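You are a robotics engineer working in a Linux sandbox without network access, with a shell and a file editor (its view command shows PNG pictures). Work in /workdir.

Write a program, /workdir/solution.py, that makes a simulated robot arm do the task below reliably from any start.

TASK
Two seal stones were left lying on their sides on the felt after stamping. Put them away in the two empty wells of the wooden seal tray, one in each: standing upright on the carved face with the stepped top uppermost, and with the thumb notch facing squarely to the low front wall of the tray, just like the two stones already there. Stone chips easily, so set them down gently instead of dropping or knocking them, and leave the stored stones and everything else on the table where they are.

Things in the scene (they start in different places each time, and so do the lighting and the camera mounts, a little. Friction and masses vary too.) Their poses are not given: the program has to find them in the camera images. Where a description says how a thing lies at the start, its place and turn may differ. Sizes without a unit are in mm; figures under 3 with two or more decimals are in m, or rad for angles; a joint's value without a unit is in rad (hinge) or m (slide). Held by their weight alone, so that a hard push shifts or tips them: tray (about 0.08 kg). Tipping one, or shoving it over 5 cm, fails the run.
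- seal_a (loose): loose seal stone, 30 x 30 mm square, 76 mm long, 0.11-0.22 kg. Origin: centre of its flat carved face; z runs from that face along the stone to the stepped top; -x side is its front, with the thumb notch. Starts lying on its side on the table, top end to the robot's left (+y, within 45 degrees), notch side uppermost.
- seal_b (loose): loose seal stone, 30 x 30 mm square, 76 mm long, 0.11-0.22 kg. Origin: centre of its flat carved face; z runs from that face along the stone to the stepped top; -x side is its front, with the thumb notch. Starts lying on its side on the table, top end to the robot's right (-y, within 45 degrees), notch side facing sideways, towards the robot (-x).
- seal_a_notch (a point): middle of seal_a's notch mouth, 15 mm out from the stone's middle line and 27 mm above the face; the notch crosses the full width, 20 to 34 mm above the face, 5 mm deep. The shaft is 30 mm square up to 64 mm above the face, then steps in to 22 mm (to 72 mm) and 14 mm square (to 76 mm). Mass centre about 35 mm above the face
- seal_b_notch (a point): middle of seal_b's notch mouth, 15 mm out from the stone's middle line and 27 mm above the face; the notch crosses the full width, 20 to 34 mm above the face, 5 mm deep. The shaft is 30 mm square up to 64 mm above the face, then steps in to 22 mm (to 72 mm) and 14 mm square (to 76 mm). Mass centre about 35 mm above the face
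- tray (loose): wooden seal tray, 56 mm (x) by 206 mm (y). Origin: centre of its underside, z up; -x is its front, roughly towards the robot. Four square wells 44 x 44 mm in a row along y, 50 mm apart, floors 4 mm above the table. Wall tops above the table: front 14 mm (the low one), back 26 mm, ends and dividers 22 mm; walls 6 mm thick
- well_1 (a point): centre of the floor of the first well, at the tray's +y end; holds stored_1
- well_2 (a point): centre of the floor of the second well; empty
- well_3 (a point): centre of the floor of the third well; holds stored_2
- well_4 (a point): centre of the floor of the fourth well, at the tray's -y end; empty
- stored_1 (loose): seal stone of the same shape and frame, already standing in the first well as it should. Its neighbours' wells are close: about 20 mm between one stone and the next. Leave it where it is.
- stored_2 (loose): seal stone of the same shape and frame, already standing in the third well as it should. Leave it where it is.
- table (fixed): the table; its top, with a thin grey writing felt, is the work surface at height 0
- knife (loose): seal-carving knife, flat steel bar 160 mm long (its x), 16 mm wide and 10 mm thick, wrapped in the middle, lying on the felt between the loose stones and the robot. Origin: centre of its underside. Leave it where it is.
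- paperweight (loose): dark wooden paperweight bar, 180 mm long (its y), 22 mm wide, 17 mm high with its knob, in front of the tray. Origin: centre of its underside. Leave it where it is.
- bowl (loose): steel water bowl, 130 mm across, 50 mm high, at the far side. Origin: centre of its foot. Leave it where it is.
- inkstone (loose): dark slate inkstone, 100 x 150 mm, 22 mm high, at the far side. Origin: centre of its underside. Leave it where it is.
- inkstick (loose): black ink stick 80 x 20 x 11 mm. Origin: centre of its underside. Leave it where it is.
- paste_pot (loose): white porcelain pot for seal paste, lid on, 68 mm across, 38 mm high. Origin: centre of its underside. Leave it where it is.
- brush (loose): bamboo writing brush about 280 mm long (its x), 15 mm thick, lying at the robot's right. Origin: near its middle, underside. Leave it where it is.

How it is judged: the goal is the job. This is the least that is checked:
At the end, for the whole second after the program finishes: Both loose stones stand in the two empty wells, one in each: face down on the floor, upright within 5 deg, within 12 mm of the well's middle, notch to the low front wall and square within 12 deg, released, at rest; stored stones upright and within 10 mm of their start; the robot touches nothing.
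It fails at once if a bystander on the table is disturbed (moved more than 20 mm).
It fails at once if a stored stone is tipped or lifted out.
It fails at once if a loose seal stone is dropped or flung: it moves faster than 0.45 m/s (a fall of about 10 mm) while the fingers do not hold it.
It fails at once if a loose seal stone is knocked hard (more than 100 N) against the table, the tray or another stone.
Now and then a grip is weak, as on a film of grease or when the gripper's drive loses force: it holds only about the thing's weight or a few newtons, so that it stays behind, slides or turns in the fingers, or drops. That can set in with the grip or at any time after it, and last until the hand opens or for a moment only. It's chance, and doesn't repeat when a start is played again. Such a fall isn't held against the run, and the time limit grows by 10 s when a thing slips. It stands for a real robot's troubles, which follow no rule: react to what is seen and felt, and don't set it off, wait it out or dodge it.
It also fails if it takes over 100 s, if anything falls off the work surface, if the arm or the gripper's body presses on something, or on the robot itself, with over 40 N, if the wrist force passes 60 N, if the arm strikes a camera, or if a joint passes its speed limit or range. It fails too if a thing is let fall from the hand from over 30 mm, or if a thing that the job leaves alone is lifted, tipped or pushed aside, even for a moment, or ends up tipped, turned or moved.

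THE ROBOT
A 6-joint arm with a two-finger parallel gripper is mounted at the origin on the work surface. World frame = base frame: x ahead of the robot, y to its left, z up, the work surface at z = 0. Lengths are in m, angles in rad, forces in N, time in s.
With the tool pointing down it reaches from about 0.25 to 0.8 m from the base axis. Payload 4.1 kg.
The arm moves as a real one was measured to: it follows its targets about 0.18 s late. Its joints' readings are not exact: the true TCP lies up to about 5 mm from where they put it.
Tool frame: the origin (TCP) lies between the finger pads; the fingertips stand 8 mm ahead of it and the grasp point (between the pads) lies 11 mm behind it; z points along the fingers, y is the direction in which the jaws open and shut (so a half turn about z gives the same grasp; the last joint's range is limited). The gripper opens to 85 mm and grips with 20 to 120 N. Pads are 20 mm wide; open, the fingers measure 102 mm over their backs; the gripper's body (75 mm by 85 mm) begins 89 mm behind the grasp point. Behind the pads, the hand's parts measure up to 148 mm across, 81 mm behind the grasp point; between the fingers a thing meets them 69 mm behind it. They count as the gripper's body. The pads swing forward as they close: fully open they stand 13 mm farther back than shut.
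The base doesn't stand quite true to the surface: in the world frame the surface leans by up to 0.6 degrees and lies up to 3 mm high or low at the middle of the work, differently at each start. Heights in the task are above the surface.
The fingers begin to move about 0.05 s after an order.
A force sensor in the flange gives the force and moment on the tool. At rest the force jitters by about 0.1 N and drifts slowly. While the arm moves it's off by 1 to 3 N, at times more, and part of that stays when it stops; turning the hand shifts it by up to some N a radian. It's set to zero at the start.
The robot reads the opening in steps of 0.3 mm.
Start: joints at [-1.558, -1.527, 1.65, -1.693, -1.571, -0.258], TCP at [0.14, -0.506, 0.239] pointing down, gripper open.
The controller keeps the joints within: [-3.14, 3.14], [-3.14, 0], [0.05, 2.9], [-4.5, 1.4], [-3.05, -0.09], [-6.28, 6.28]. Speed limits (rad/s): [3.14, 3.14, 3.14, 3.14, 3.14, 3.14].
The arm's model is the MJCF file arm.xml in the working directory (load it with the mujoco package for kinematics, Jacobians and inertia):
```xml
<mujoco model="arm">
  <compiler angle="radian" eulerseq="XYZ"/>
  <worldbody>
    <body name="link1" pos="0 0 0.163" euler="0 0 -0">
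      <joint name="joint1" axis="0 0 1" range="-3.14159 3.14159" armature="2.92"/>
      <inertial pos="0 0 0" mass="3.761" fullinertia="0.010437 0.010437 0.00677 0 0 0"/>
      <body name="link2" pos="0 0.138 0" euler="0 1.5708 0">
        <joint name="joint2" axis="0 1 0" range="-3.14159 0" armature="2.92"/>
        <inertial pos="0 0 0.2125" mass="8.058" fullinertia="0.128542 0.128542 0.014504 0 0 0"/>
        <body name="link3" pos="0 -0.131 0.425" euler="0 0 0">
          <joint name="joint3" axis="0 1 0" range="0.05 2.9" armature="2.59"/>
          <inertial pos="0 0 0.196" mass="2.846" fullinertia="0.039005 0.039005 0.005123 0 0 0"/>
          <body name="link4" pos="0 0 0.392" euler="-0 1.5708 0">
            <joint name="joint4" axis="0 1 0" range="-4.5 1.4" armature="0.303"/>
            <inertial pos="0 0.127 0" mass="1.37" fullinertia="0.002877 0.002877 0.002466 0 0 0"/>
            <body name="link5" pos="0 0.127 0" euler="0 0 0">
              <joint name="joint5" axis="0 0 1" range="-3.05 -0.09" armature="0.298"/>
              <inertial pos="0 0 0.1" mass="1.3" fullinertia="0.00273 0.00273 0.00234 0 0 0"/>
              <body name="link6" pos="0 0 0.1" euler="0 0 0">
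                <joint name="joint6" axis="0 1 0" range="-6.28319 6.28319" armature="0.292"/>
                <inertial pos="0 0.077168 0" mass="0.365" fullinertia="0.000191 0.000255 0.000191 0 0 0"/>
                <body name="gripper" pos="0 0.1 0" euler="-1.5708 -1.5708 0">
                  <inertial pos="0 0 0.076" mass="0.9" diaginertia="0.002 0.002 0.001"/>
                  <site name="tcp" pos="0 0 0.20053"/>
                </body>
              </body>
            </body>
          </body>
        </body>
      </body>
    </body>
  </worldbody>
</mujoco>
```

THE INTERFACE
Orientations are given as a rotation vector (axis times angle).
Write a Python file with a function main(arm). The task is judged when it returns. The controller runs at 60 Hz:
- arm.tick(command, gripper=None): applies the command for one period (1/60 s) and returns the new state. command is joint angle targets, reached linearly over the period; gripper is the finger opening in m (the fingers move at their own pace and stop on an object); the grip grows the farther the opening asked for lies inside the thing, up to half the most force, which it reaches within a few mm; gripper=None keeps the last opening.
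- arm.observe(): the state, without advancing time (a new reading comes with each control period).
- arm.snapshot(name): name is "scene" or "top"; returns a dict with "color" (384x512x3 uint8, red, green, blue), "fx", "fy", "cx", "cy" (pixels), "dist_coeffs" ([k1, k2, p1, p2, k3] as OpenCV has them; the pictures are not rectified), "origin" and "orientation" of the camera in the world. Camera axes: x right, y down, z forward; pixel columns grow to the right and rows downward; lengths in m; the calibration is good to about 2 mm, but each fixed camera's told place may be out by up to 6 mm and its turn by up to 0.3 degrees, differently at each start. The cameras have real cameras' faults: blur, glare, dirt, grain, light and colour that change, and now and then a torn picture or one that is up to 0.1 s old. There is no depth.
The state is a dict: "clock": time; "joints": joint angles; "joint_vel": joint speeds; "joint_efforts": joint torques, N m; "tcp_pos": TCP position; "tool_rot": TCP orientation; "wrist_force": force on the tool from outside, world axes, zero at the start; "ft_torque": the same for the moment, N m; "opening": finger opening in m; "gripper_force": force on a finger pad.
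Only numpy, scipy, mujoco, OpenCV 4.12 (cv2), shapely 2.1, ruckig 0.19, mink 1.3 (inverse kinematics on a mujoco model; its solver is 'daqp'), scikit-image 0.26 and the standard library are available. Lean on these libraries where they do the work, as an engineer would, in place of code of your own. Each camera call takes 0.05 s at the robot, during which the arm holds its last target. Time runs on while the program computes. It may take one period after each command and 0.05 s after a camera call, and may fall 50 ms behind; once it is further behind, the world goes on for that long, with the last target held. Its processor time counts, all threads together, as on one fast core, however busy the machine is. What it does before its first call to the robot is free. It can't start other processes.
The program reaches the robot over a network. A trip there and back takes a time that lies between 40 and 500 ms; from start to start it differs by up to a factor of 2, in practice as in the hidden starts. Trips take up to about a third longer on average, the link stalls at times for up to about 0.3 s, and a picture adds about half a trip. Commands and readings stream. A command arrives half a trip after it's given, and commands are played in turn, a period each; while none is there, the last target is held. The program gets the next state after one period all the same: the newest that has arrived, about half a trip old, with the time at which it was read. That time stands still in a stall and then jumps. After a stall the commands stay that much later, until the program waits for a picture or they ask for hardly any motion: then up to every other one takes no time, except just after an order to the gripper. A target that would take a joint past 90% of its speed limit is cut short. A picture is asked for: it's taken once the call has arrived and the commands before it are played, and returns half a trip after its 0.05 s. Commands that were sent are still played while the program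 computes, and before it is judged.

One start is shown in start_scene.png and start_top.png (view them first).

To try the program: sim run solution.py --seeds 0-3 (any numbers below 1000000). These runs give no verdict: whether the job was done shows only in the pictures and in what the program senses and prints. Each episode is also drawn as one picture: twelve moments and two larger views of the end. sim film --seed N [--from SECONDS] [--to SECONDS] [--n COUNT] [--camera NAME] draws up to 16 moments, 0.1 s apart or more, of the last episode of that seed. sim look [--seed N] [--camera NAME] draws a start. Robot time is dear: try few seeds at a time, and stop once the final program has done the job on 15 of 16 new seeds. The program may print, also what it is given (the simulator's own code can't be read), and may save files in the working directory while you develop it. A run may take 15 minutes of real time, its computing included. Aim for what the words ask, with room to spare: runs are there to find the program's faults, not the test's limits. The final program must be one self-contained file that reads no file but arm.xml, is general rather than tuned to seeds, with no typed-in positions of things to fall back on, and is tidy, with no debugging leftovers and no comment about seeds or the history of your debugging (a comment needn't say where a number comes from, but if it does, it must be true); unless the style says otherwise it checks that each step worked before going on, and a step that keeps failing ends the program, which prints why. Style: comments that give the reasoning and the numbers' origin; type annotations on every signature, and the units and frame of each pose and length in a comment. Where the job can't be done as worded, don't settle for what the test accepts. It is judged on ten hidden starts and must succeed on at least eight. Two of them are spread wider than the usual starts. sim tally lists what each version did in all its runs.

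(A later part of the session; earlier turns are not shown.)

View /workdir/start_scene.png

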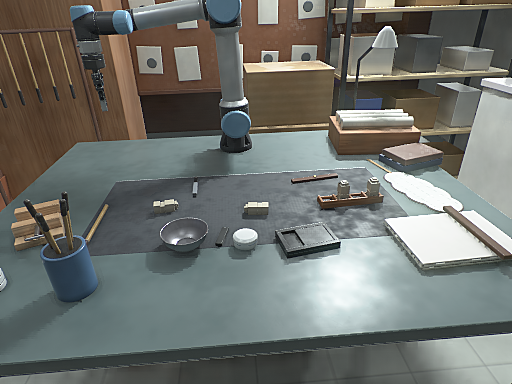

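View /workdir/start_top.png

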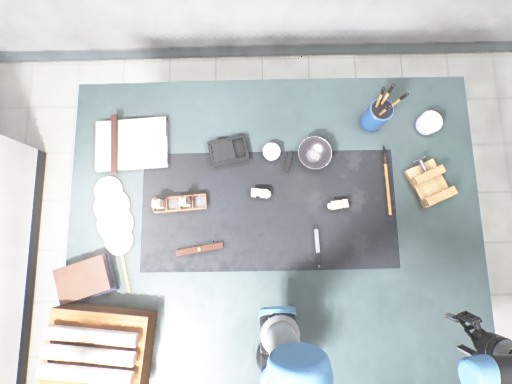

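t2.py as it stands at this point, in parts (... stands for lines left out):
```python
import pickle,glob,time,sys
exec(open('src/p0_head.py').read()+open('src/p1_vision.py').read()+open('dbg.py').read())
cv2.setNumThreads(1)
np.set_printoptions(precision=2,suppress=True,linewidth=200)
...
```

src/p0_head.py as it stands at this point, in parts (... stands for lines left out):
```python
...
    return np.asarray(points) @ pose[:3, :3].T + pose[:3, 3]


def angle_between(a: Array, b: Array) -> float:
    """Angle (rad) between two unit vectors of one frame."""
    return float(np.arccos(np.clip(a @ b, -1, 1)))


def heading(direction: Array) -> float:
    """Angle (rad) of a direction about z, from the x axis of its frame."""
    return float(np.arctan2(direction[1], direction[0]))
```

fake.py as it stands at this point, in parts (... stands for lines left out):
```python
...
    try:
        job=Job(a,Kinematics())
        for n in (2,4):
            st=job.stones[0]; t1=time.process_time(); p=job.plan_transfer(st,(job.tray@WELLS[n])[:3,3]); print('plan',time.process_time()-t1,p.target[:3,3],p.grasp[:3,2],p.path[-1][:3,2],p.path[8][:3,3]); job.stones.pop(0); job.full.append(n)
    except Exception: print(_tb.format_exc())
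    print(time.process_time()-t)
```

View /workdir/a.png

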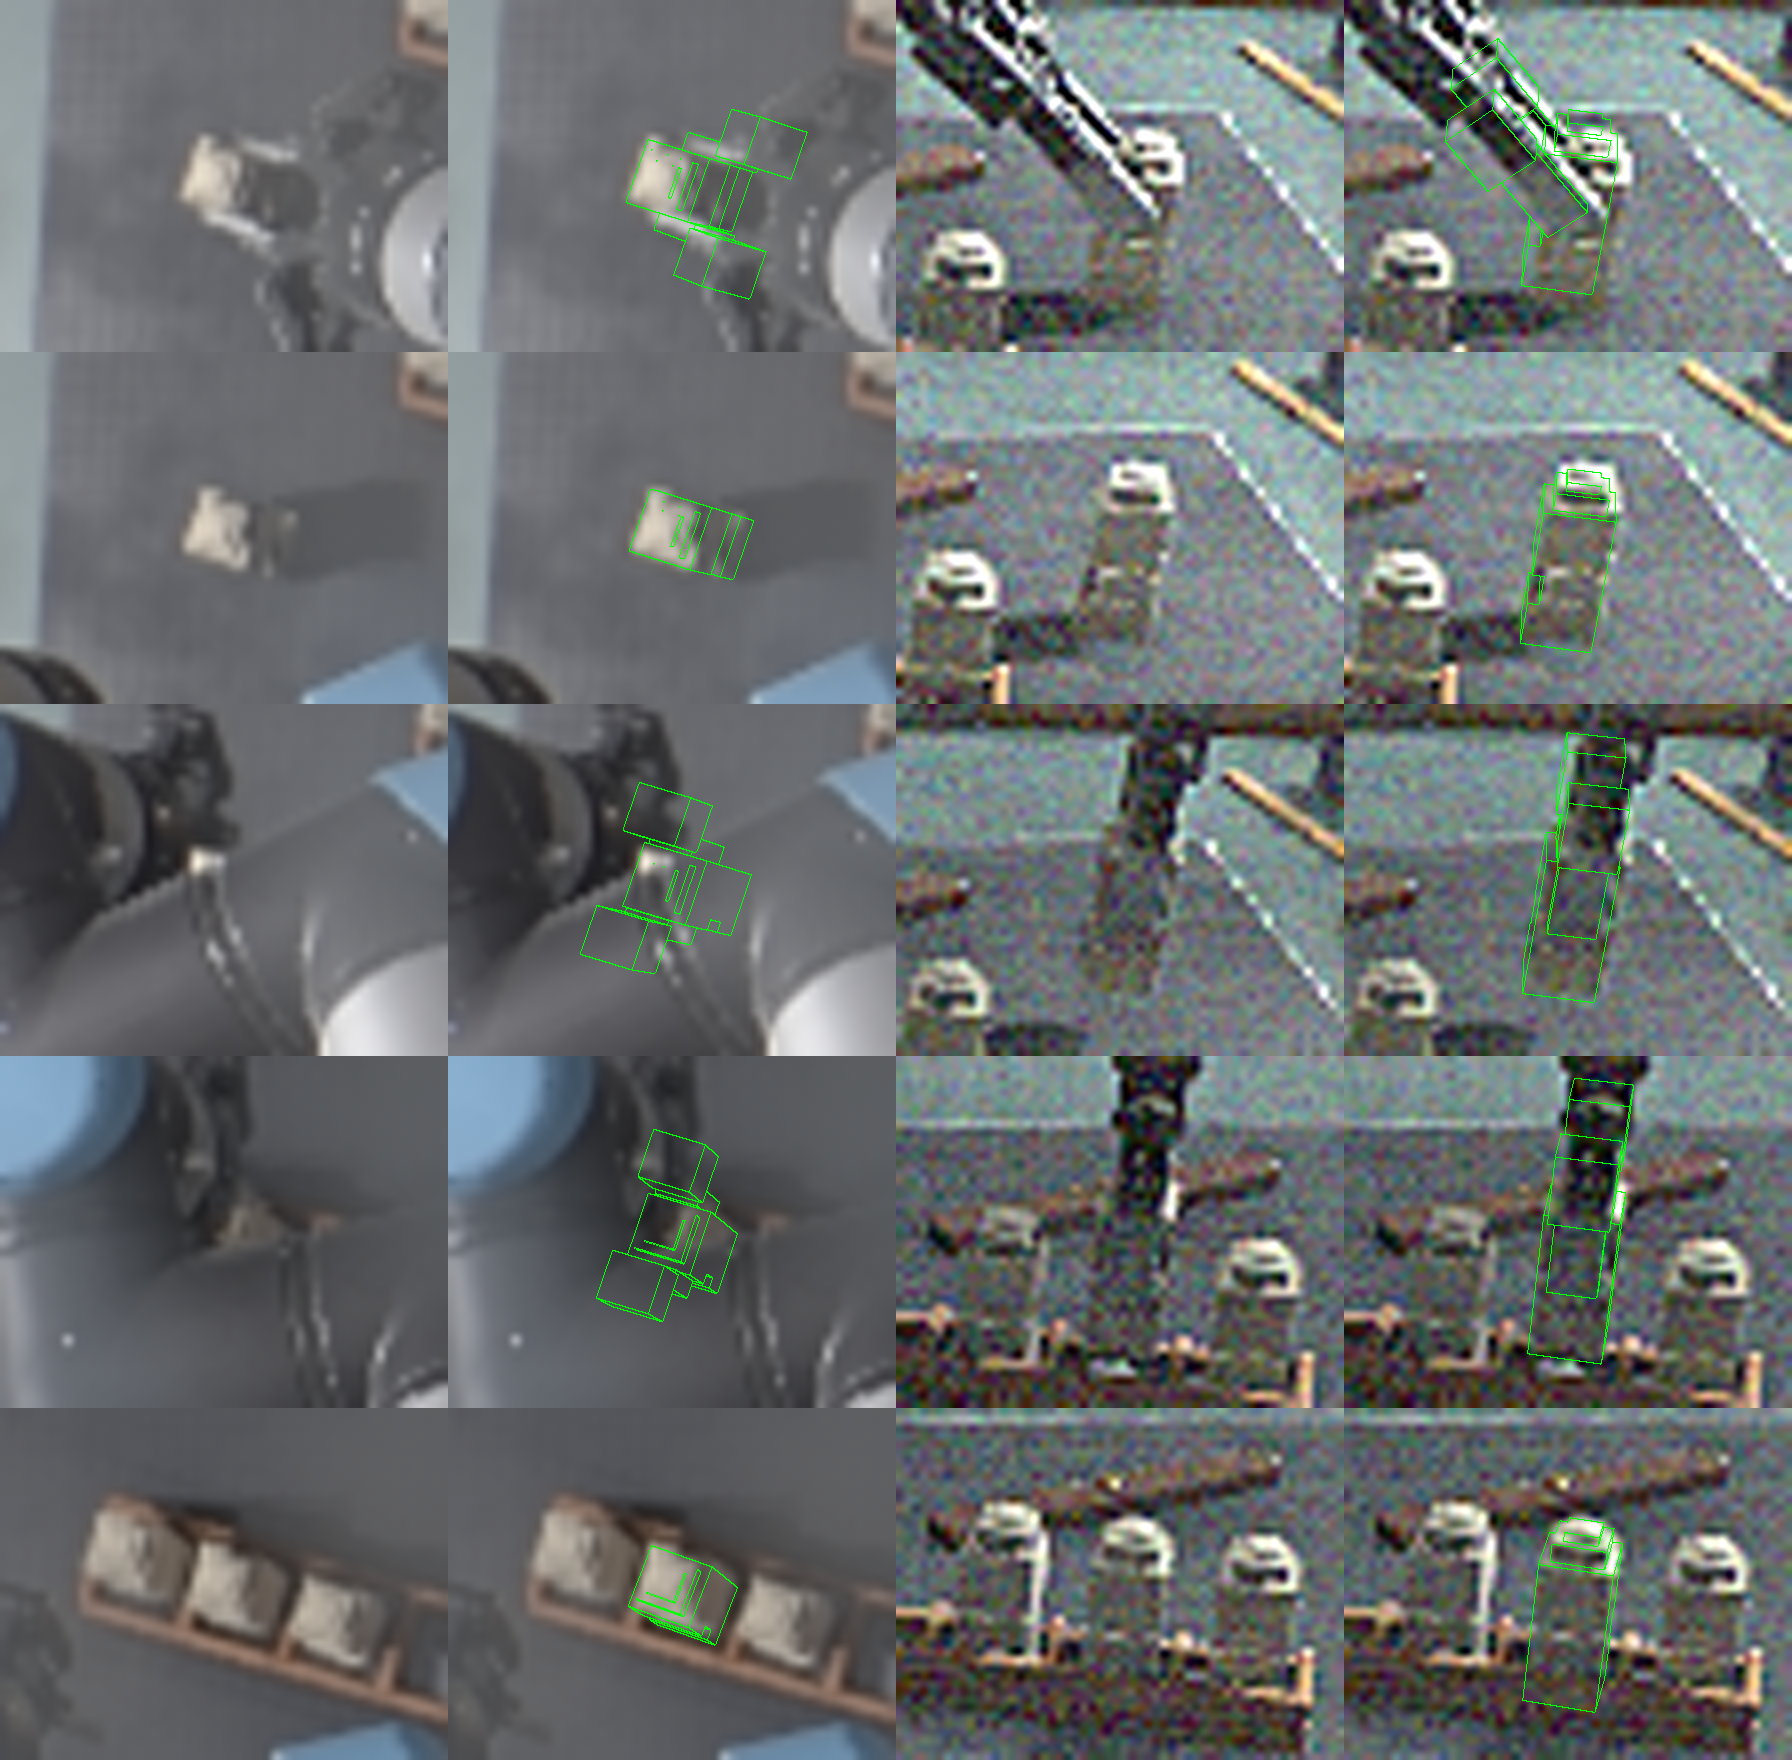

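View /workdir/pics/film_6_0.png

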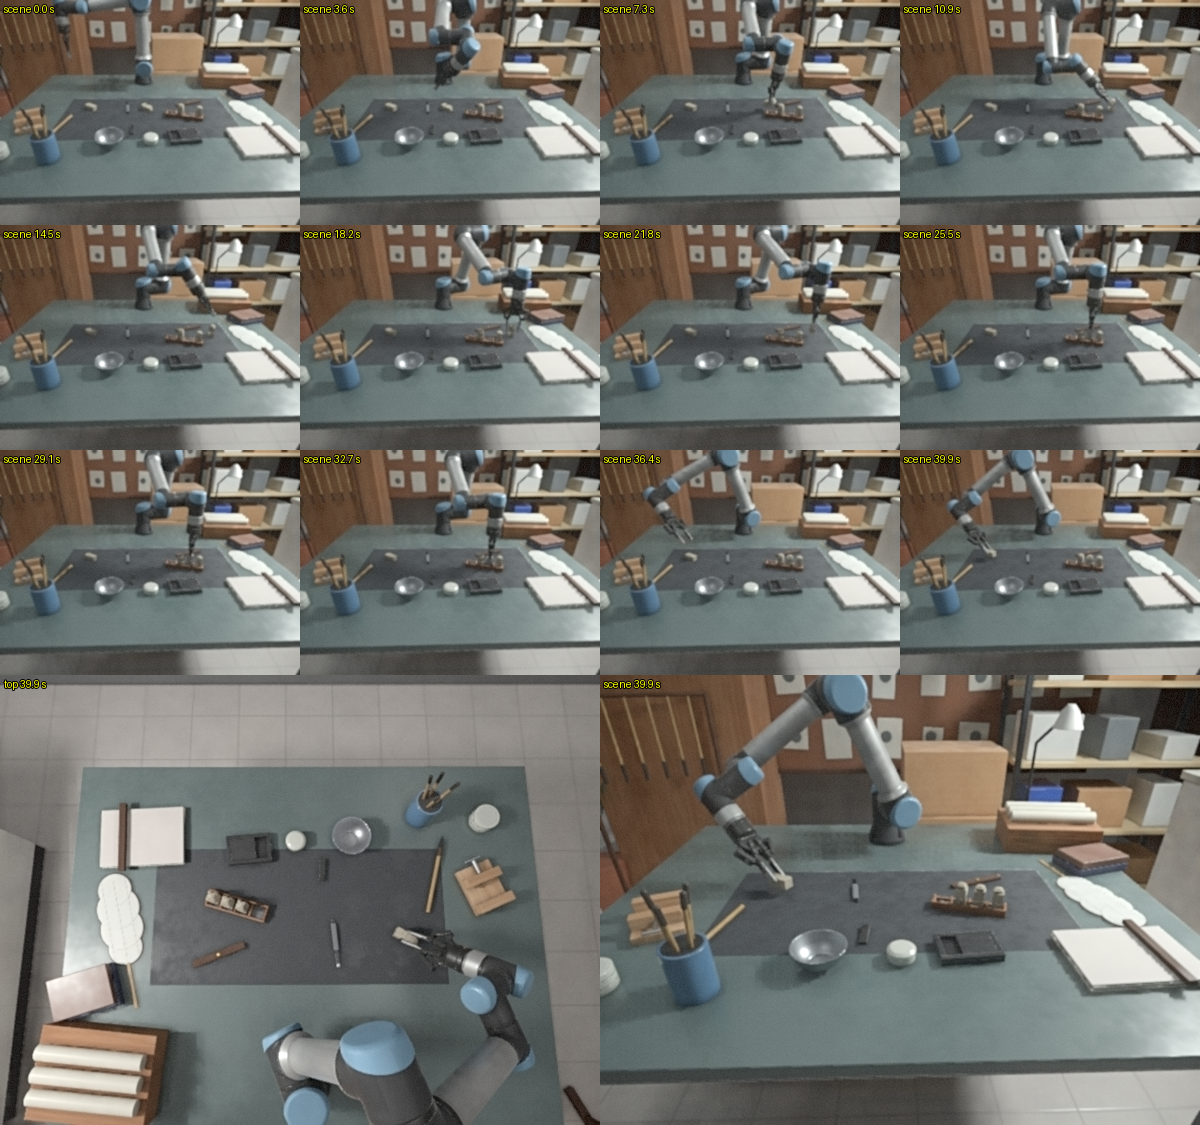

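```bash
cd /workdir; python - <<'E'
s=open('src/p2_robot.py').read()
s=s.replace('''OPEN = 56 * MM  # leaves 13 mm on each side of a stone for the error of the cameras
''','''# Finger openings. The force was measured to rise by about 20 N for each mm inside a stone.
WIDE = 70 * MM  # 20 mm a side, for the summed errors of camera and arm
OPEN = 56 * MM  # 13 mm a side, where the stone's place is better known or room is short
LIGHT = 29.35 * MM  # 12 to 15 N: holds the stone, but lets it slide before it is pressed hard
FIRM = 25 * MM  # the full 60 N
''')
s=s.replace('''    def follow(self, joints: Array, path: Sequence[Array]) -> Array | None:
        """Joint angles (rad) along the hand poses `path` (arm frame), starting near `joints`;
        None if the arm cannot follow it with room to spare."""''','''    def hand(self, joints: Array) -> Array:
        """Pose of the hand (arm frame) at `joints` (rad)."""
        self.configuration.update(joints)
        tcp = self.configuration.get_transform_frame_to_world("tcp", "site")
        return tcp.as_matrix() @ np.linalg.inv(TCP_IN_HAND)

    def follow(self, joints: Array, path: Sequence[Array], spare: float = 0.02) -> Array | None:
        """Joint angles (rad) along the hand poses `path` (arm frame), starting near `joints`;
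        None if the arm cannot follow it. A plan keeps `spare` (m) in hand for later corrections."""''')
s=s.replace('''room.min() < 0.15
                    or np.hypot(*wrist[:, :2].T).min() < 0.21 or wrist[:, 2].min() < 0.15):''','''room.min() < 0.05 + 6 * spare
                    or np.hypot(*wrist[:, :2].T).min() < 0.19 + spare or wrist[:, 2].min() < 0.13 + spare):''')
s=s.replace('''        """Balls (x, y, z, radius in m, arm frame) that fill the arm and hand at `joints` (rad)."""''','''        """Balls (x, y, z, radius in m, arm frame) that fill the arm at `joints` (rad), down to the
        gripper's body."""''')
s=s.replace('''(origin[6], tcp - 0.08 * along, 0.06), (tcp - 0.08 * along, tcp - 0.03 * along, 0.045)]''','''(origin[6], tcp - 0.14 * along, 0.05)]''')
s=s.replace('''        self.holding = False
''','''        self.gripped_at = 0.0  # m, the opening read when the present grip was made
''')
s=s.replace("self.kinematics.follow(self.joints, path)","self.kinematics.follow(self.joints, path, 0.0)")
a=s.index('    def move(self')
s=s[:a]+'''    def move(self, path: Sequence[Array], speed: float, turn_rate: float = 2.0,
             stop_if: Callable[[], bool] | None = None) -> None:
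        """Run along `path` at up to `speed` (m/s) and `turn_rate` (rad/s), from rest to rest,
        braking on the path as soon as `stop_if` comes true."""
        joints = self.solve(path)
        # The path is measured in seconds at full speed, and ruckig ramps up to that and down again.
        spans = [max(np.linalg.norm(b[:3, 3] - a[:3, 3]) / speed, turn_between(a, b) / turn_rate,
                     np.abs(change).max() / JOINT_SPEED, 1e-4)
                 for a, b, change in zip(path, path[1:], np.diff(joints, axis=0))]
        curve = CubicSpline(np.r_[0, np.cumsum(spans)], joints)
        timer, order, step = ruckig.Ruckig(1, PERIOD), ruckig.InputParameter(1), ruckig.OutputParameter(1)
        order.target_position = [sum(spans)]
        order.max_velocity, order.max_acceleration, order.max_jerk = [1.0], [4.0], [40.0]
        running = True
        while running:
            running = timer.update(order, step) == ruckig.Result.Working
            step.pass_to_input(order)
            self.joints = curve(np.clip(step.new_position[0], 0, sum(spans)))
            self.tick()
            if stop_if is not None and stop_if():
                order.control_interface = ruckig.ControlInterface.Velocity
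        self.hand = self.kinematics.hand(self.joints)

    def move_to(self, hand: Array, speed: float) -> None:
        """Go straight to the pose `hand` at up to `speed` (m/s)."""
        self.move(sweep(self.hand, hand, count=5), speed)

    def rise(self, height: float, speed: float = 0.3) -> None:
        """Go straight up by `height` (m)."""
        self.move_to(moved(self.hand, height * Z), speed)

    def touch_down(self, depth: float, slow_from: float) -> float | None:
        """Sink with a light grip until the stone is borne from below; returns how far (m) down
        that was, or None if it was not within `depth` (m). The pace halves at `slow_from` (m)."""
        self.set_opening(LIGHT, 0.03)
        self.wait_until(lambda: self.state["gripper_force"] < 25, 0.7)
        baseline = self.wait(0.1)[2]
        start = self.hand[2, 3]
        depths = np.linspace(0, depth, 4)
        curve = CubicSpline(depths, self.solve([moved(self.hand, -d * Z) for d in depths]))
        sunk, contact = 0.0, None
        for _ in range(round((depth / (5 * MM) + 2) / PERIOD)):
            reached = start - self.measured()[2, 3]
            # Slow motion puts the reading off by up to about 1 N.
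            if self.state["wrist_force"][2] - baseline > 3.5:
                # The target has run ahead by the delay; taking that back takes the load off.
                contact, sunk = reached, min(sunk, reached + 0.3 * MM)
                break
            if reached > depth - 0.3 * MM:
                break
            # The target never leads the reading by more than 0.45 s of travel, about the usual
            # delay, so a stalled link cannot drive the stone far into whatever it meets.
            speed = 13 * MM if sunk < slow_from else 7 * MM
            sunk = min(sunk + speed * PERIOD, depth, max(sunk, reached + 0.45 * speed))
            self.joints = curve(sunk)
            self.tick()
        self.joints = curve(sunk)
        self.hand = self.kinematics.hand(self.joints)
        self.wait(0.15)
        return contact

    def set_opening(self, opening: float, rate: float) -> None:
        """Ramp the fingers' target to `opening` (m) at `rate` (m/s)."""
        count = max(1, round(abs(opening - self.opening) / rate / PERIOD))
        for self.opening in np.linspace(self.opening, opening, count + 1)[1:]:
            self.tick()

    def close(self) -> bool:
        """Grip firmly; returns whether the fingers bear on something as wide as a stone."""
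        self.set_opening(FIRM, 0.07)
        self.wait_until(lambda: self.state["gripper_force"] > 50, 0.9)
        self.wait(0.12)
        self.gripped_at = self.state["opening"]
        return self.state["gripper_force"] > 40 and self.gripped_at < STONE_WIDTH

    def release(self, opening: float) -> None:
        """Open the fingers to `opening` (m), and wait until they are clear of the stone."""
        self.set_opening(opening, 0.08)
        if not self.wait_until(lambda: self.state["opening"] > opening - 8 * MM, 1.5):
            raise Failure("the gripper does not open")

    def lost_stone(self) -> bool:
        """Whether firmly closed fingers have nothing between them."""
        return self.state["gripper_force"] < 10 and self.state["opening"] < FIRM + 1 * MM

    def grip_changed(self) -> bool:
        """Whether a firm grip has lost force, or the stone has slid towards the fingertips,
        which bends the fingers further and so shows in the opening."""
        return self.state["gripper_force"] < 35 or abs(self.state["opening"] - self.gripped_at) > 0.5 * MM


'''
open('src/p2_robot.py','w').write(s)

s=open('src/p3_plan.py').read()
s=s.replace("HAND_POINTS = skin(hand_boxes(OPEN))","HAND_POINTS = {opening: skin(hand_boxes(opening)) for opening in (WIDE, OPEN, STONE_WIDTH)}")
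s=s.replace("np.vstack([HAND_POINTS, stone_points])","np.vstack([HAND_POINTS[STONE_WIDTH], stone_points])")
s=s.replace('''def plan_carry(''','''def hovering(hand: Array, held: Array, height: float) -> Array:
    """`hand` raised or lowered so that the stone it holds (`held`, hand frame) is `height` (m)
    clear of the felt."""
    return moved(hand, (height - apply(hand @ held, STONE_POINTS)[:, 2].min()) * Z)


def tip_height(hand: Array) -> float:
    """Height (m) of the lowest corner of the pads, in the frame of the pose `hand`."""
    return hand[2, 3] - PAD_HALF_LENGTH * abs(hand[2, 2]) - PAD_HALF_WIDTH * abs(hand[2, 0])


def plan_carry(''')
s=s.replace("[moved(hand, (height - apply(hand, stone_points)[:, 2].min()) * Z) for hand in path]","[hovering(hand, held, height) for hand in path]")
s=s.replace('''    place[2] = TIP_CLEARANCE + PAD_HALF_LENGTH * np.cos(lean) + PAD_HALF_WIDTH * np.sin(lean)
    return hand_pose(place, -np.cos(lean) * Z - np.sin(lean) * axis, np.cross(Z, axis))''','''    hand = hand_pose(place, -np.cos(lean) * Z - np.sin(lean) * axis, np.cross(Z, axis))
    return moved(hand, (TIP_CLEARANCE - tip_height(hand)) * Z)''')
s=s.replace('''def blocks_view(''','''def fit_in_hand(views: Sequence[View], hand: Array, held: Array) -> tuple[Array, float]:
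    """The pose (hand frame) in which a stone is seen to be held, and by how much (rad) it has
    turned from `held`. Between flat pads it can only slide, and turn about the jaw axis."""
    fingers = hand_boxes(STONE_WIDTH)[[0, 1, 3, 4]]
    pivot = pose_of((0, 0, 9 * MM))  # the middle of the part of the pads that grips

    def slipped(v: Array) -> Array:
        """`held` turned by v[0] (rad) and slid by v[1:3] (m)."""
        return pivot @ pose_of((v[1], 0, v[2]), v[0] * Y) @ np.linalg.inv(pivot) @ held

    def build(v: Array) -> list[Body]:
        """Stone and fingers; v[3:] (m) is the error of the hand's own place."""
        placed = moved(hand, v[3:])
        return [(placed @ slipped(v), STONE), (placed, fingers)]

    steps, priors = (5 * DEG, *[1.5 * MM] * 5), (1.0, *[5 * MM] * 5)
    rough = [fit(views, build, steps, priors, 3 * MM, blurs=(2.0, 1.6, 1.0), start=np.r_[turn, np.zeros(5)])
             for turn in (0, 40 * DEG, -40 * DEG)]
    start = min(rough, key=lambda result: result.misfit).values
    result = fit(views, build, steps, priors, 3 * MM, blurs=(1.0, LENS_BLUR, LENS_BLUR), start=start)
    print("inhand", [(round(r.values[0] / DEG), round(r.misfit)) for r in rough], result.values / np.r_[DEG, [MM] * 5], result.sigma[0] / DEG, result.explained, len(views))
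    return slipped(result.values), float(result.values[0])


def blocks_view(''')
open('src/p3_plan.py','w').write(s)

s=open('src/p1_vision.py').read()
a=s.index('def best_of'); b=s.index('def find_disc')
s=s[:a]+'''def find_notch(views: Sequence[View], pose: Array, slack: Array, last_known: Array) -> Array:
    """`pose` (map frame) turned about the stone's axis so that the notch is on the right side.
    `slack` (m) is the scene camera's shift there, `last_known` the stone's pose before it fell."""
    rolls = [pose @ pose_of(rotvec=n * 90 * DEG * Z) for n in range(4)]
    # A fall turns a stone as little as it can. That only breaks ties for a lying stone, whose
    # notch was worth 6 to 25 in misfit, but it decides for a standing one, whose sides are dim.
    costs = np.array([turn_between(roll, last_known) for roll in rolls]) * (30 if is_upright(pose) else 4)
    for view, shift in zip(views, (np.zeros(3), -slack)):
        patch = Patch(view, [(moved(pose, shift), STONE)], (), 4)
        costs += [patch.misfit([(moved(roll, shift), STONE)]) for roll in rolls]
    return rolls[int(costs.argmin())]


'''+s[b:]
open('src/p1_vision.py','w').write(s)
s=open('src/p2_robot.py').read()
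a=s.index('def turn_between'); b=s.index('def sweep')
tb=s[a:b]; open('src/p2_robot.py','w').write(s[:a]+s[b:])
s=open('src/p0_head.py').read()
a=s.index('def angle_between'); b=s.index('def heading')
open('src/p0_head.py','w').write(s[:a]+tb+s[b:])
E
cat > src/p4_task.py <<'E'
# ---------------------------------------------------------------- the job

NEAR_WELL = 0.32  # m; over this distance the offset of the two frames changes by about 2 mm
HOVER = 22 * MM  # a first grip misjudges the face's height by as much as the cameras are out
MAX_SETBACKS = 4


@dataclass(eq=False)
class Stone:
    """A loose stone."""

    pose: Array  # map frame: where it was last seen, or last known to be in the hand


@dataclass
class Transfer:
    """A planned move of a stone across the felt. The poses are of the hand, in the map frame."""

    opening: float  # m, as the hand comes down
    grasp: Array
    path: list[Array]


class Job:
    """The state of the table, and the steps that change it."""

    def __init__(self, arm: Any, kinematics: Kinematics) -> None:
        """Survey the table: the tray, the loose stones and the obstacles."""
        self.arm, self.kinematics = arm, kinematics
        self.robot = Robot(arm, kinematics)
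        self.scene_shift = np.zeros(3)  # m: makes the scene camera agree with the top one at the tray
        self.offset = np.zeros(3)  # m: a place in the map frame minus the same place in the arm frame
        self.calibrated = False  # whether the offset has been measured along both x and y
        self.full = list(STORED_WELLS)
        self.stones: list[Stone] = []

        views = self.look(3, 2)
        self.tray, shift = search_tray(views)  # map frame
        self.align(views, shift)
        self.update_tray(views, 8 * MM)
        top = views[0]
        self.eyes = [view.pose[:3, 3] for view in views]  # m, map frame
        self.clutter_distance = ndimage.distance_transform_edt(~clutter_map(top)) * CELL
        self.glare = 1 - top.plan(top.headroom, 0)
        # The bowl and the paste pot are the only bystanders tall enough to meet a leaning hand.
        self.round_things = [Solid(standing(find_disc(top, radius, height), 0), (0, 0), radius + 4 * MM, height)
                             for radius, height in ((65 * MM, 50 * MM), (34 * MM, 38 * MM))]
        for place, axis in stone_spots(top, self.search_area(None), 4):
            # At the start a stone has its top to the left and its notch up, or else its top to
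            # the right and its notch towards the robot.
            guesses = [lying(place, axis, 0), lying(place, axis + np.pi, 1)]
            pose, result = min((fit_stone(views, guess, 8 * MM) for guess in guesses),
                               key=lambda found: found[1].misfit)
            print("stone", pose[:3, 3], heading(pose[:, 2]) / DEG, result.explained, result.misfit)
            if result.explained[0] > 0.5:
                self.stones.append(Stone(pose))
            if len(self.stones) == len(EMPTY_WELLS):
                return
        raise Failure("the two loose stones cannot be found")

    # ---- what is where

    def to_arm(self, pose: Array) -> Array:
        """A map-frame pose in the arm frame."""
        return moved(pose, -self.offset)

    def to_map(self, pose: Array) -> Array:
        """An arm-frame pose in the map frame."""
        return moved(pose, self.offset)

    def solids(self, without: Stone | None) -> list[Solid]:
        """The obstacles that are known by shape, the tray first, leaving out the stone `without`."""
        others = [self.tray @ WELLS[n] for n in self.full] + [s.pose for s in self.stones if s is not without]
        return [Solid(self.tray, (28 * MM, 103 * MM), 0, 26 * MM), *self.round_things, *map(stone_solid, others)]

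    def solid_distance(self, without: Stone | None) -> Array:
        """Distance (m) of every plan cell from the nearest solid."""
        return np.min([solid.gaps(GRID_POINTS) for solid in self.solids(without)], axis=0)

    def room(self, stone: Stone) -> Array:
        """Distance (m) of every plan cell from anything that `stone` should not be put on."""
        return np.minimum(self.clutter_distance, self.solid_distance(stone))

    def search_area(self, without: Stone | None) -> Array:
        """The plan cells on which the middle of an unknown stone could be."""
        return WORK_AREA & (self.solid_distance(without) > 10 * MM)

    # ---- looking

    def look(self, top_frames: int, scene_frames: int) -> list[View]:
        """Views from the top and the scene camera, in that order; one with no frames is left out."""
        return [View([self.arm.snapshot(name) for _ in range(frames)], shift) for name, frames, shift
                in (("top", top_frames, np.zeros(3)), ("scene", scene_frames, self.scene_shift)) if frames]

    def align(self, views: Sequence[View], shift: Array) -> None:
        """Shift (m) the scene camera, in `views` and from now on."""
        self.scene_shift = self.scene_shift + shift
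        views[1].pose[:3, 3] += shift

    def update_tray(self, views: Sequence[View], slack: float) -> None:
        """Refit the tray, which may have been nudged; the cameras may disagree by `slack` (m)."""
        self.tray, result = fit_tray(views, self.tray, self.full, slack)
        print("tray", self.tray[:2, 3], heading(self.tray[:, 0]) / DEG, result.values / [MM, MM, DEG], result.sigma / [MM, MM, DEG], result.explained, self.scene_shift, result.slack)
        if result.explained.sum() < 0.35:
            raise Failure("the tray cannot be made out")
        self.align(views, result.slack)

    def park_and_look(self, points: Array, towards: Array) -> list[View]:
        """Views of the tray and of `points` (m, map frame), with the empty hand parked out of the
        way on its route to the hand pose `towards` (map frame)."""
        robot = self.robot
        points = np.vstack([points, corners([(self.tray, TRAY[:2])]), apply(self.tray, 80 * MM * Z)])
        self.lift_clear()
        here = robot.hand[:3, 3]
        goal = self.nearer_grasp(self.to_arm(towards))
        upright = hand_pose(goal[:3, 3], -Z, goal[:3, 1])
        places = [np.array([here[0] + dx, here[1] + dy, TRAVEL_HEIGHT + 0.02])
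                  for dx, dy in product(np.arange(-0.3, 0.11, 0.05), np.arange(-0.7, 0.31, 0.05))]
        places.sort(key=lambda p: 1.1 * np.linalg.norm(p - here) + np.linalg.norm(p - goal[:3, 3]))
        for place in places:
            # The hand alone rules out most places, before the arm need be solved for.
            column = np.c_[place + np.outer(np.linspace(0.02, 0.3, 8), Z), np.full(8, 0.065)]
            if (not 0.3 < np.hypot(*place[:2]) < 0.75 or place[0] < 0.25 or abs(place[1]) > 0.45
                    or any(blocks_view(column, eye, points) for eye in self.eyes)):
                continue
            hand = moved(upright, place - upright[:3, 3])
            joints = self.kinematics.follow(robot.joints, [hand])
            if joints is None or any(blocks_view(self.kinematics.balls(joints[0]), eye, points) for eye in self.eyes):
                continue
            path = self.route(hand)
            if path is not None:
                robot.move(path, TRAVEL_SPEED)
                robot.settle(20 * MM)
                views = self.look(3, 1)
                self.update_tray(views, 2 * MM)
                return views
        raise Failure("there is nowhere to park the arm out of the cameras' way")

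    def find_on_felt(self, views: Sequence[View], stone: Stone, reach: float) -> Array | None:
        """Pose (map frame) of the stone if it rests within `reach` (m) of its last known place."""
        middle = apply(stone.pose, STONE_MIDDLE)
        yaw = heading(stone.pose[:, 0])
        guesses = [standing(middle, yaw)] if is_upright(stone.pose) else []
        area = self.search_area(stone) & (distance_from(middle) < reach)
        for place, axis in stone_spots(views[0], area, 1 if reach < 0.1 else 2):
            # The search takes all to be 30 mm high, but a standing stone shows its top at 70 mm.
            foot = place + (self.eyes[0][:2] - place) * 40 * MM / self.eyes[0][2]
            guesses += [lying(place, axis, 2), lying(place, axis + np.pi, 2), standing(foot, yaw)]
        found = [fit_stone(views, guess, 5 * MM) for guess in guesses]
        print("find", [(is_upright(p), round(r.misfit), r.explained.round(2)) for p, r in found])
        found = [(pose, result) for pose, result in found if result.explained[0] > 0.35]
        if not found:
            return None
        pose, result = min(found, key=lambda candidate: candidate[1].misfit)
        return find_notch(views, pose, result.slack, stone.pose)

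    def find_in_well(self, views: Sequence[View], number: int) -> Array | None:
        """Pose (map frame) of the stone that stands in the well `number`, if one does."""
        (pose, result), (_, stored) = (
            fit_stone(views, self.tray @ WELLS[n], 2 * MM, loaded_tray(self.tray, set(self.full) - {n}))
            for n in (number, STORED_WELLS[1]))
        print("well", result.values / [MM, MM, DEG], result.misfit, stored.misfit, stored.values / [MM, MM, DEG])
        # The stored stone next door shows how plain a stone is to see in this light.
        return pose if result.misfit < 0.5 * stored.misfit and np.abs(result.values[:2]).max() < 10 * MM else None

    # ---- moving the hand

    def nearer_grasp(self, hand: Array) -> Array:
        """`hand` or its flipped twin: the one that is less of a turn away, unless that would wind
        the last joint so far that half a turn more could reach its limit."""
        def cost(option: Array) -> float:
            """In rad."""
            twist = Rotation.from_matrix(self.robot.hand[:3, :3].T @ option[:3, :3]).as_rotvec()[2]
            return abs(twist) + 10 * max(0.0, abs(self.robot.joints[5] + twist) - 2.6)

        return min((hand, flipped(hand)), key=cost)

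    def lift_clear(self) -> None:
        """Raise the empty hand straight up to its travelling height."""
        if self.robot.hand[2, 3] < TRAVEL_HEIGHT - 1 * MM:
            self.robot.rise(TRAVEL_HEIGHT - self.robot.hand[2, 3])

    def route(self, hand: Array) -> list[Array] | None:
        """A way (arm frame) for the raised, empty hand to above the pose `hand` (arm frame)."""
        start = self.robot.hand
        end = moved(hand, max(0, TRAVEL_HEIGHT - hand[2, 3]) * Z)
        outwards = (start[:3, 3] + end[:3, 3]) * (1, 1, 0)
        # A line that would take the wrist too near the base is bent away from it.
        for bend in (0, 0.08, 0.16):
            path = sweep(start, end, bend * outwards / np.linalg.norm(outwards))
            if self.kinematics.follow(self.robot.joints, path, 0.0) is not None:
                return path
        return None

    def reach_for(self, grasp: Array, opening: float) -> None:
        """Bring the fingers, at `opening` (m), down around a stone to `grasp` (arm frame)."""
        robot = self.robot
        self.lift_clear()
        robot.opening = opening
        path = self.route(grasp)
        if path is None:
            raise Failure("a stone is out of reach")
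        robot.move(path, TRAVEL_SPEED)
        robot.settle(20 * MM)
        robot.move_to(grasp, 0.2)
        robot.settle(2 * MM)

    def pick(self, grasp: Array, opening: float, lifted: Array) -> None:
        """Grip a stone at `grasp` and raise the hand to `lifted` (both map frame)."""
        robot = self.robot
        self.reach_for(self.to_arm(grasp), opening)
        if not robot.close():
            robot.release(opening)
            raise Setback("the fingers did not get a firm hold of the stone")
        print("grip", robot.state["clock"], robot.state["opening"], robot.state["gripper_force"])
        robot.move_to(self.to_arm(lifted), 0.12)
        robot.settle(4 * MM)

    def check_held(self, stone: Stone, held: Array) -> None:
        """Note where the hand has the stone (`held`, hand frame), and give up if it has gone."""
        stone.pose = self.to_map(self.robot.measured()) @ held
        if self.robot.lost_stone():
            self.robot.release(OPEN)
            raise Setback("the stone slipped out of the fingers")

    # ---- standing a stone up

    def staging_spots(self, stone: Stone, well: Array, room: Array) -> list[tuple[float, Array]]:
        """Costs and places (m, map frame) to stand a stone for the well at `well` (m, map frame)."""
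        # The black ink things can vanish against the felt; they lie by the bowl and the pot.
        far_side = min(solid.pose[0, 3] for solid in self.round_things) - 0.17
        behind_tray = (GRID_POINTS - self.tray[:3, 3]) @ self.tray[:3, 0]
        cost = (distance_from(well) + 0.4 * distance_from(stone.pose[:3, 3])
                + 4 * np.maximum(0.08 - room, 0) + 3 * np.maximum(GRID_X - far_side, 0)
                + 0.5 * np.maximum(behind_tray, 0) + 0.6 * np.maximum(self.glare - 0.4, 0))
        # 45 mm of room is enough for the open fingers on any side of the stone.
        usable = ((room > 45 * MM) & WORK_AREA & (GRID_X > 0.34) & (REACH < 0.72)
                  & (distance_from(well) < NEAR_WELL - 0.02))[::8, ::8]
        costs, places = cost[::8, ::8][usable], GRID_POINTS[::8, ::8][usable]
        # It is better that nothing stands between the scene camera and the foot of the stone.
        sight = (self.eyes[1] - places) / np.linalg.norm(self.eyes[1] - places, axis=1, keepdims=True)
        probes = places[:, None] + sight[:, None] * np.linspace(0.02, 0.22, 11)[:, None]
        costs += 0.3 * np.any([solid.gaps(probes).min(1) < 25 * MM for solid in self.solids(stone)], axis=0)
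        return [(costs[i], places[i]) for i in np.argsort(costs)[:80]]

    def transfer_choices(self, stone: Stone) -> list[tuple[float, Array, Array]]:
        """Cost, grasp (map frame) and the stone's new attitude for each way of moving it."""
        yaws = heading(self.tray[:, 0]) + np.arange(4) * 90 * DEG
        uprights = [standing(np.zeros(2), yaw) for yaw in yaws]
        if is_upright(stone.pose):
            return [(0.0, grasp_upright(stone.pose), uprights[0])]
        # A lean of 45 degrees keeps the hand as high at the pick as after the quarter turn.
        choices = [(0.004 * abs(lean - 45), grasp_lying(stone.pose, lean * DEG), upright)
                   for lean in (45, 38, 52, 30, 60) for upright in uprights]
        # Where no lean fits, the stone is first moved into the open as it lies.
        laid = [moved(stone.pose, -stone.pose[:3, 3], (yaw - heading(stone.pose[:, 2])) * Z) for yaw in yaws[1::2]]
        return choices + [(1.0, grasp_lying(stone.pose, lean * DEG), attitude)
                          for lean in (0, 20, -20) for attitude in laid]

    def plan_transfer(self, stone: Stone, well: Array) -> Transfer:
        """The best way to stand the stone near the well at `well` (m, map frame)."""
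        room, solids = self.room(stone), self.solids(stone)
        spots = self.staging_spots(stone, well, room)
        options = []
        for cost, grasp, attitude in self.transfer_choices(stone):
            grasp = self.nearer_grasp(grasp)
            held = np.linalg.inv(grasp) @ stone.pose
            hand = attitude @ np.linalg.inv(held)
            # With the jaws across the tray the hand leans along y: the wrist stays clear of the
            # base, and the scene camera sees the stone's tilt face on.
            if abs(hand[:3, 1] @ self.tray[:3, 0]) < 0.9:
                continue
            cost += 0.04 * (turn_between(grasp, hand) + turn_between(attitude, self.tray))
            for opening, extra in ((WIDE, 0.0), (OPEN, 0.1)):
                gap = clearance(solids, [grasp], HAND_POINTS[opening])
                if gap > 5 * MM:
                    crowding = extra + 50 * max(0.0, 20 * MM - gap)
                    options += [(cost + crowding + spot_cost, opening, grasp, held, moved(hand, place))
                                for spot_cost, place in spots]
        for _, opening, grasp, held, hand in sorted(options, key=lambda option: option[0])[:1500]:
            hand = hovering(hand, held, 0)
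            if clearance(solids, [hand], HAND_POINTS[OPEN]) < 20 * MM:
                continue
            ends = [self.to_arm(grasp), self.to_arm(hand)]
            if self.kinematics.follow(self.robot.joints, ends) is None:
                continue
            margin = min(12 * MM, 0.8 * clearance(solids, [grasp], HAND_POINTS[STONE_WIDTH]))
            path, approach = plan_carry(solids, room, grasp, hand, held, margin), self.route(ends[0])
            if path and approach and self.kinematics.follow(
                    self.robot.solve(approach)[-1], [ends[0], *map(self.to_arm, path)]) is not None:
                return Transfer(opening, grasp, path)
        raise Failure("there is no safe way to pick the stone up and stand it near the tray")

    def square_up(self, stone: Stone, held: Array) -> Array:
        """Look at the stone in the hand, and if it has turned there, turn the hand until it can be
        set down flat. Returns its pose in the hand frame."""
        robot = self.robot
        for _ in range(2):
            robot.settle(2 * MM)
            hand = self.to_map(robot.hand)
            hidden = blocks_view(self.kinematics.balls(robot.joints), self.eyes[0], apply(hand @ held, [STONE_MIDDLE]))
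            views = self.look(0 if hidden else 1, 2)
            MARK(self, "held1", views, held)
            seen, turn = fit_in_hand(views, hand, held)
            # A stone rights itself from up to 23 degrees, so half of that is harmless.
            if abs(turn) < 12 * DEG:
                break
            print(f"the stone has turned {turn / DEG:.0f} degrees in the fingers")
            held = seen
            # Upright is best, then lying on one side or the other.
            tilt = np.arctan2(np.cross((hand @ held)[:3, 2], Z) @ hand[:3, 1], (hand @ held)[2, 2])
            for quarter in (0, 1, -1):
                level = hovering(moved(hand, np.zeros(3), (tilt + quarter * 90 * DEG) * hand[:3, 1]), held, 0)
                path = [hovering(pose, held, CARRY_HEIGHT) for pose in sweep(hand, level)]
                if (-level[2, 2] > np.cos(65 * DEG) and tip_height(level) > 4 * MM
                        and clearance(self.solids(stone), [*path, level], HAND_POINTS[OPEN]) > 10 * MM
                        and self.kinematics.follow(robot.joints, [self.to_arm(level)], 0.005) is not None):
                    robot.move_to(self.to_arm(path[0]), 0.1)
                    robot.move([self.to_arm(pose) for pose in path], 0.1, 1.0)
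                    break
        return held

    def set_down(self, stone: Stone, held: Array, slow_from: float) -> None:
        """Lower the stone (`held`, hand frame) onto the felt, let go, and see how it stands.
        The felt is not expected before `slow_from` (m) down."""
        robot = self.robot
        self.check_held(stone, held)
        # A stone that slides in a weak grip gives no contact force, but is down all the same
        # by the time that the fingertips are.
        contact = robot.touch_down(max(tip_height(robot.hand) - 6 * MM, 1 * MM), slow_from)
        print("sunk", robot.state["clock"], contact)
        robot.release(OPEN)
        expected = robot.hand @ held  # arm frame
        stone.pose = self.to_map(expected)
        if not is_upright(expected):
            self.relocate(stone, 0.08)
            return
        expected = standing(expected[:3, 3], heading(expected[:, 0]))
        known = [robot.hand[:3, 1]]  # the jaws leave the stone centred along their own axis
        if not self.calibrated and contact is not None and abs(contact - HOVER) < 0.03 and self.centre(expected, known[0]):
            known.append(np.cross(Z, known[0]))
        stone.pose = self.to_map(expected)
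        self.relocate(stone, 0.08)
        error = stone.pose[:3, 3] - self.to_map(expected)[:3, 3]
        print("staged", robot.state["clock"], error, turn_between(stone.pose, expected) / DEG, known)
        if turn_between(stone.pose, expected) > 15 * DEG or np.linalg.norm(error) > 25 * MM:
            raise Setback("the stone does not stand where it was put")
        self.offset = self.offset + sum((error @ axis) * axis for axis in known) * (1, 1, 0)
        self.calibrated |= len(known) == 2
        stone.pose[:3, :3] = expected[:3, :3]  # the pads squared it better than the cameras see

    def centre(self, stone: Array, jaws: Array) -> bool:
        """Pinch the stone standing at `stone` (arm frame) across the earlier jaw axis `jaws`, so
        that the arm knows its place both ways. Returns whether the fingers met it."""
        robot = self.robot
        # Pushed this low, by fingertips 17 mm above the felt, it slides and does not tip.
        grasp = hand_pose(stone[:3, 3] + 36 * MM * Z, -Z, np.cross(Z, jaws) / np.hypot(*jaws[:2]))
        self.lift_clear()
        self.reach_for(self.nearer_grasp(grasp), OPEN)
        robot.set_opening(STONE_WIDTH - 1.2 * MM, 0.05)
        robot.wait_until(lambda: robot.state["gripper_force"] > 15 and robot.state["opening"] < STONE_WIDTH, 0.8)
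        met = robot.state["gripper_force"] > 0.5 and robot.state["opening"] < STONE_WIDTH + 1 * MM
        robot.release(OPEN)
        return met

    def relocate(self, stone: Stone, reach: float) -> None:
        """Look for the stone within `reach` (m) of its last known place, or farther if need be."""
        for radius in sorted({reach, 0.2}):
            around = stone.pose[:3, 3] * (1, 1, 0) + 0.5 * radius * np.array([X, -X, Y, -Y, Z])
            views = self.park_and_look(around, grasp_upright(standing(stone.pose[:3, 3], heading(stone.pose[:, 0]))))
            pose = self.find_on_felt(views, stone, radius)
            if pose is not None:
                stone.pose = pose
                MARK(self, "found", views, pose)
                return
        raise Failure("the stone is nowhere to be seen on the felt")

    def stage(self, stone: Stone, well: Array) -> None:
        """Stand the stone near the well at `well` (m, map frame)."""
        robot = self.robot
        self.lift_clear()
        plan = self.plan_transfer(stone, well)
        held = np.linalg.inv(plan.grasp) @ stone.pose
        print("plan", robot.state["clock"], plan.opening, plan.path[-1][:3, 3], plan.path[0][:3, 2], plan.path[-1][:3, 2])
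        leaning = not is_upright(stone.pose)
        self.pick(plan.grasp, plan.opening, plan.path[0])
        self.check_held(stone, held)
        robot.move([self.to_arm(hand) for hand in plan.path], CARRY_SPEED, 1.5, robot.lost_stone)
        self.check_held(stone, held)
        robot.move_to(self.to_arm(hovering(plan.path[-1], held, HOVER)), 0.12)
        if leaning:
            held = self.square_up(stone, held)
        self.set_down(stone, held, 10 * MM)

    # ---- putting a stone in its well

    def plan_insertion(self, stone: Stone, grasp: Array, seated: Array, number: int) -> list[Array]:
        """Hand poses (map frame) from above `grasp` to the tray's edge, by the hand pose `seated`
        of the well `number`. The stone comes in over the low front wall, or over a free end."""
        held = np.linalg.inv(grasp) @ stone.pose
        sides = [-self.tray[:3, 0]] + [-self.tray[:3, 1]] * (number == max(WELLS))
        entries = sorted((moved(seated, 65 * MM * side) for side in sides),
                         key=lambda entry: np.linalg.norm(entry[:3, 3] - grasp[:3, 3]))
        room = self.room(stone)
        for entry in entries:
            # The tray's walls are lower than the stone is carried, so only the rest can be met.
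            path = plan_carry(self.solids(stone)[1:], room, grasp, entry, held, 10 * MM)
            if path is not None:
                return path
        raise Failure("there is no free way to the well")

    def put_back(self, stone: Stone, held: Array, path: Sequence[Array]) -> None:
        """Set the stone (`held`, hand frame) down again, on the nearest bare felt along the
        hand's `path` (map frame)."""
        robot = self.robot
        self.check_held(stone, held)
        places = np.array([hand[:3, 3] for hand in path])
        here = int(np.linalg.norm(places - self.to_map(robot.hand)[:3, 3], axis=1).argmin())
        bare = np.flatnonzero(lookup(self.room(stone), places[:here + 1]) > 40 * MM)
        back = int(bare.max(initial=0))
        if back < here:
            # Higher than before, since the stone may now hang lower.
            way = [self.to_arm(moved(hand, 15 * MM * Z)) for hand in path[back:here + 1]][::-1]
            robot.move_to(way[0], 0.12)
            robot.move(way, CARRY_SPEED, 1.5, robot.lost_stone)
        robot.settle(2 * MM)
        self.set_down(stone, held, 10 * MM)

    def insert(self, stone: Stone, number: int) -> None:
        """Take the standing stone from above and lower it into the well `number`."""
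        robot = self.robot
        grasp = self.nearer_grasp(grasp_upright(stone.pose))
        held = np.linalg.inv(grasp) @ stone.pose
        seated = self.tray @ WELLS[number] @ np.linalg.inv(held)
        path = self.plan_insertion(stone, grasp, seated, number)
        self.pick(grasp, OPEN, path[0])
        if not robot.grip_changed():
            robot.move([self.to_arm(hand) for hand in path], CARRY_SPEED, 2.0, robot.grip_changed)
        if robot.grip_changed():
            self.put_back(stone, held, path)
            raise Setback("the stone slid in the fingers", True)
        above = hovering(seated, held, CARRY_HEIGHT)
        robot.move_to(self.to_arm(moved(above, (path[-1][2, 3] - above[2, 3]) * Z)), 0.15)
        if path[-1][2, 3] > above[2, 3] + 1 * MM:
            robot.move_to(self.to_arm(above), 0.12)
        robot.settle()
        self.check_held(stone, held)
        slid = robot.grip_changed()
        floor = above[2, 3] - seated[2, 3]
        contact = robot.touch_down(floor + 6 * MM, floor - 5 * MM)
        print("sunk", robot.state["clock"], contact, slid)
        # The lowest wall top is 10 mm above the floor.
        if contact is not None and contact < floor - 7 * MM and not slid:
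            robot.close()
            robot.move_to(self.to_arm(moved(above, 15 * MM * Z)), 0.08)
            self.calibrated = False
            self.put_back(stone, held, [*path, above])
            raise Setback("the stone met something above the well's floor", True)
        robot.release(44 * MM)  # the pads part by 7 mm a side, and stay within the tray's outline
        stone.pose = self.tray @ WELLS[number]

    def confirm(self, stone: Stone, number: int) -> bool:
        """Look whether the stone stands as it should in the well `number`; if it is in the well
        at all, its pose is updated."""
        rest = [other for other in self.stones if other is not stone]
        towards = grasp_lying(rest[0].pose, 0) if rest else self.to_map(self.robot.hand)
        views = self.park_and_look(np.empty((0, 3)), towards)
        pose = self.find_in_well(views, number)
        MARK(self, "placed", views, self.tray @ WELLS[number] if pose is None else pose)
        if pose is None:
            return False
        stone.pose = pose
        return True

    def put_away(self, stone: Stone, number: int) -> None:
        """Get the stone into the well `number`, from however it rests, starting afresh from
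        a new look after each setback."""
        for _ in range(MAX_SETBACKS):
            try:
                for _ in range(3):
                    well = (self.tray @ WELLS[number])[:3, 3]
                    if self.calibrated and is_upright(stone.pose) and np.linalg.norm(stone.pose[:3, 3] - well) < NEAR_WELL:
                        break
                    self.stage(stone, well)
                else:
                    raise Failure("the stone cannot be stood up")
                self.insert(stone, number)
                if self.confirm(stone, number):
                    return
                raise Setback("the stone is not in its well")
            except Setback as setback:
                print(f"setback at {self.robot.state['clock']:.0f} s: {setback.args[0]}")
                if len(setback.args) > 1:
                    continue
                if np.linalg.norm(stone.pose[:2, 3] - well[:2]) < 30 * MM and self.confirm(stone, number):
                    return
                self.relocate(stone, 0.2)
        raise Failure(f"well {number} could not be filled in {MAX_SETBACKS} tries")

    def run(self) -> None:
        """Fill both wells."""
        # The inner well goes first: a stone there is in nobody's way. So does the stone nearer
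        # the tray, which frees the felt that the other is stood on.
        self.stones.sort(key=lambda stone: np.linalg.norm(stone.pose[:3, 3] - self.tray[:3, 3]))
        for number, stone in zip(EMPTY_WELLS, list(self.stones)):
            self.put_away(stone, number)
            self.stones.remove(stone)
            self.full.append(number)


def main(arm: Any) -> None:
    """Put both stones away, or say why that cannot be done."""
    try:
        Job(arm, Kinematics()).run()
        print("both stones stand in their wells")
    except Failure as failure:
        print(f"stopped: {failure}")
E
python - <<'E'
s=open('src/p1_vision.py').read()
s=s.replace("REACH = np.hypot","GRID_POINTS = np.dstack([GRID_X, GRID_Y, np.zeros_like(GRID_X)])\nREACH = np.hypot")
open('src/p1_vision.py','w').write(s)
s=open('src/p3_plan.py').read()
s=s.replace("TIP_CLEARANCE =","TRAVEL_SPEED, CARRY_SPEED = 0.6, 0.22  # m/s; a stone that slips out this slowly stays near\nTIP_CLEARANCE =",1)
open('src/p3_plan.py','w').write(s)
s=open('fake.py').read()
s=s.replace("p.target[:3,3]","p.opening,p.path[-1][:3,3]")
open('fake.py','w').write(s)
E
cat src/p[0-4]*.py src/spy.py > dev.py; export OMP_NUM_THREADS=1 OPENBLAS_NUM_THREADS=1; python fake.py
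```

```text
tray [0.4057 0.2931] -14.35089508784969 [-1.7736 -1.9068  0.6491] [0.1314 0.1761 0.1161] [0.6503 0.3708] [0.0075 0.0025 0.    ] [-0.0031 -0.0029  0.    ]
stone [ 0.6279 -0.0021  0.015 ] 67.07751068639776 [0.8813 0.7555] -548.7579697571668
stone [ 0.4615 -0.3521  0.015 ] -126.79858884788594 [0.8904 0.7161] -454.0847241651446
plan 0.1866390309999999 0.07 [0.5364 0.3259 0.0784] [-0.2754 -0.6513 -0.7071] [ 0.1753  0.685  -0.7071] [0.5917 0.1847 0.0852]
plan 1.6489823760000002 0.07 [0.5036 0.0741 0.0784] [ 0.4236  0.5662 -0.7071] [-0.1753 -0.685  -0.7071] [ 0.5666 -0.174   0.0858]
3.6611200210000003
tray [0.4532 0.2183] 12.788845291785059 [ 0.6631 -1.7152 -2.2112] [0.1174 0.145  0.1001] [0.7273 0.6855] [-0.0125  0.01    0.    ] [0.0015 0.0017 0.    ]
stone [0.5597 0.0959 0.015 ] -118.30088936405814 [0.8952 0.8345] -703.3437749291296
stone [ 0.6113 -0.1709  0.015 ] 83.17331088237957 [0.9114 0.7728] -817.9681202877609
plan 0.18614291099999924 0.07 [0.3968 0.0541 0.0784] [ 0.3352  0.6226 -0.7071] [ 0.1565 -0.6896 -0.7071] [0.4665 0.0533 0.0864]
plan 0.18582284799999993 0.07 [0.4032 0.0259 0.0784] [-0.0841 -0.7021 -0.7071] [-0.1565  0.6896 -0.7071] [ 0.5102 -0.048   0.0857]
2.1503667329999994
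tray [0.546  0.3125] 1.9702336912891105 [-1.5051  0.0013 -1.0298] [0.1332 0.1483 0.1134] [0.8078 0.5161] [-0.0025 -0.0025  0.    ] [-0.0059  0.0032  0.    ]
stone [ 0.4582 -0.3605  0.015 ] 102.08002809869947 [0.9276 0.7642] -477.98983343897777
stone [0.4523 0.0965 0.015 ] -119.49386315636966 [0.9315 0.7374] -470.888245961083
plan 0.18697659400000077 0.07 [0.5605 0.0855 0.0784] [ 0.148  -0.6914 -0.7071] [-0.0243  0.7067 -0.7071] [ 0.5619 -0.1297  0.0853]
plan 0.1852119519999995 0.07 [0.5595 0.1145 0.0784] [ 0.3481  0.6155 -0.7071] [ 0.0243 -0.7067 -0.7071] [0.5063 0.0568 0.0861]
1.9574706490000002
tray [0.5648 0.2326] -17.300029388196087 [-0.2122  0.1449 -2.3   ] [0.1449 0.1766 0.1242] [0.7118 0.1891] [ 0.0325 -0.0025  0.    ] [-0.0044 -0.0001  0.    ]
stone [ 0.4493 -0.0042  0.015 ] 42.507846350575136 [0.8857 0.3804] -439.6582275549734
stone [ 0.4738 -0.2902  0.015 ] -121.77983515686061 [0.9472 0.4227] -500.14308091805225
plan 0.1873166640000008 0.07 [0.4157 0.0862 0.0784] [-0.5213 -0.4778 -0.7071] [ 0.2103  0.6751 -0.7071] [0.4507 0.0577 0.0861]
plan 0.18917476499999886 0.07 [0.4243 0.1138 0.0784] [ 0.3724  0.6011 -0.7071] [-0.2103 -0.6751 -0.7071] [ 0.3362 -0.1144  0.0855]
2.0348095770000008
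```

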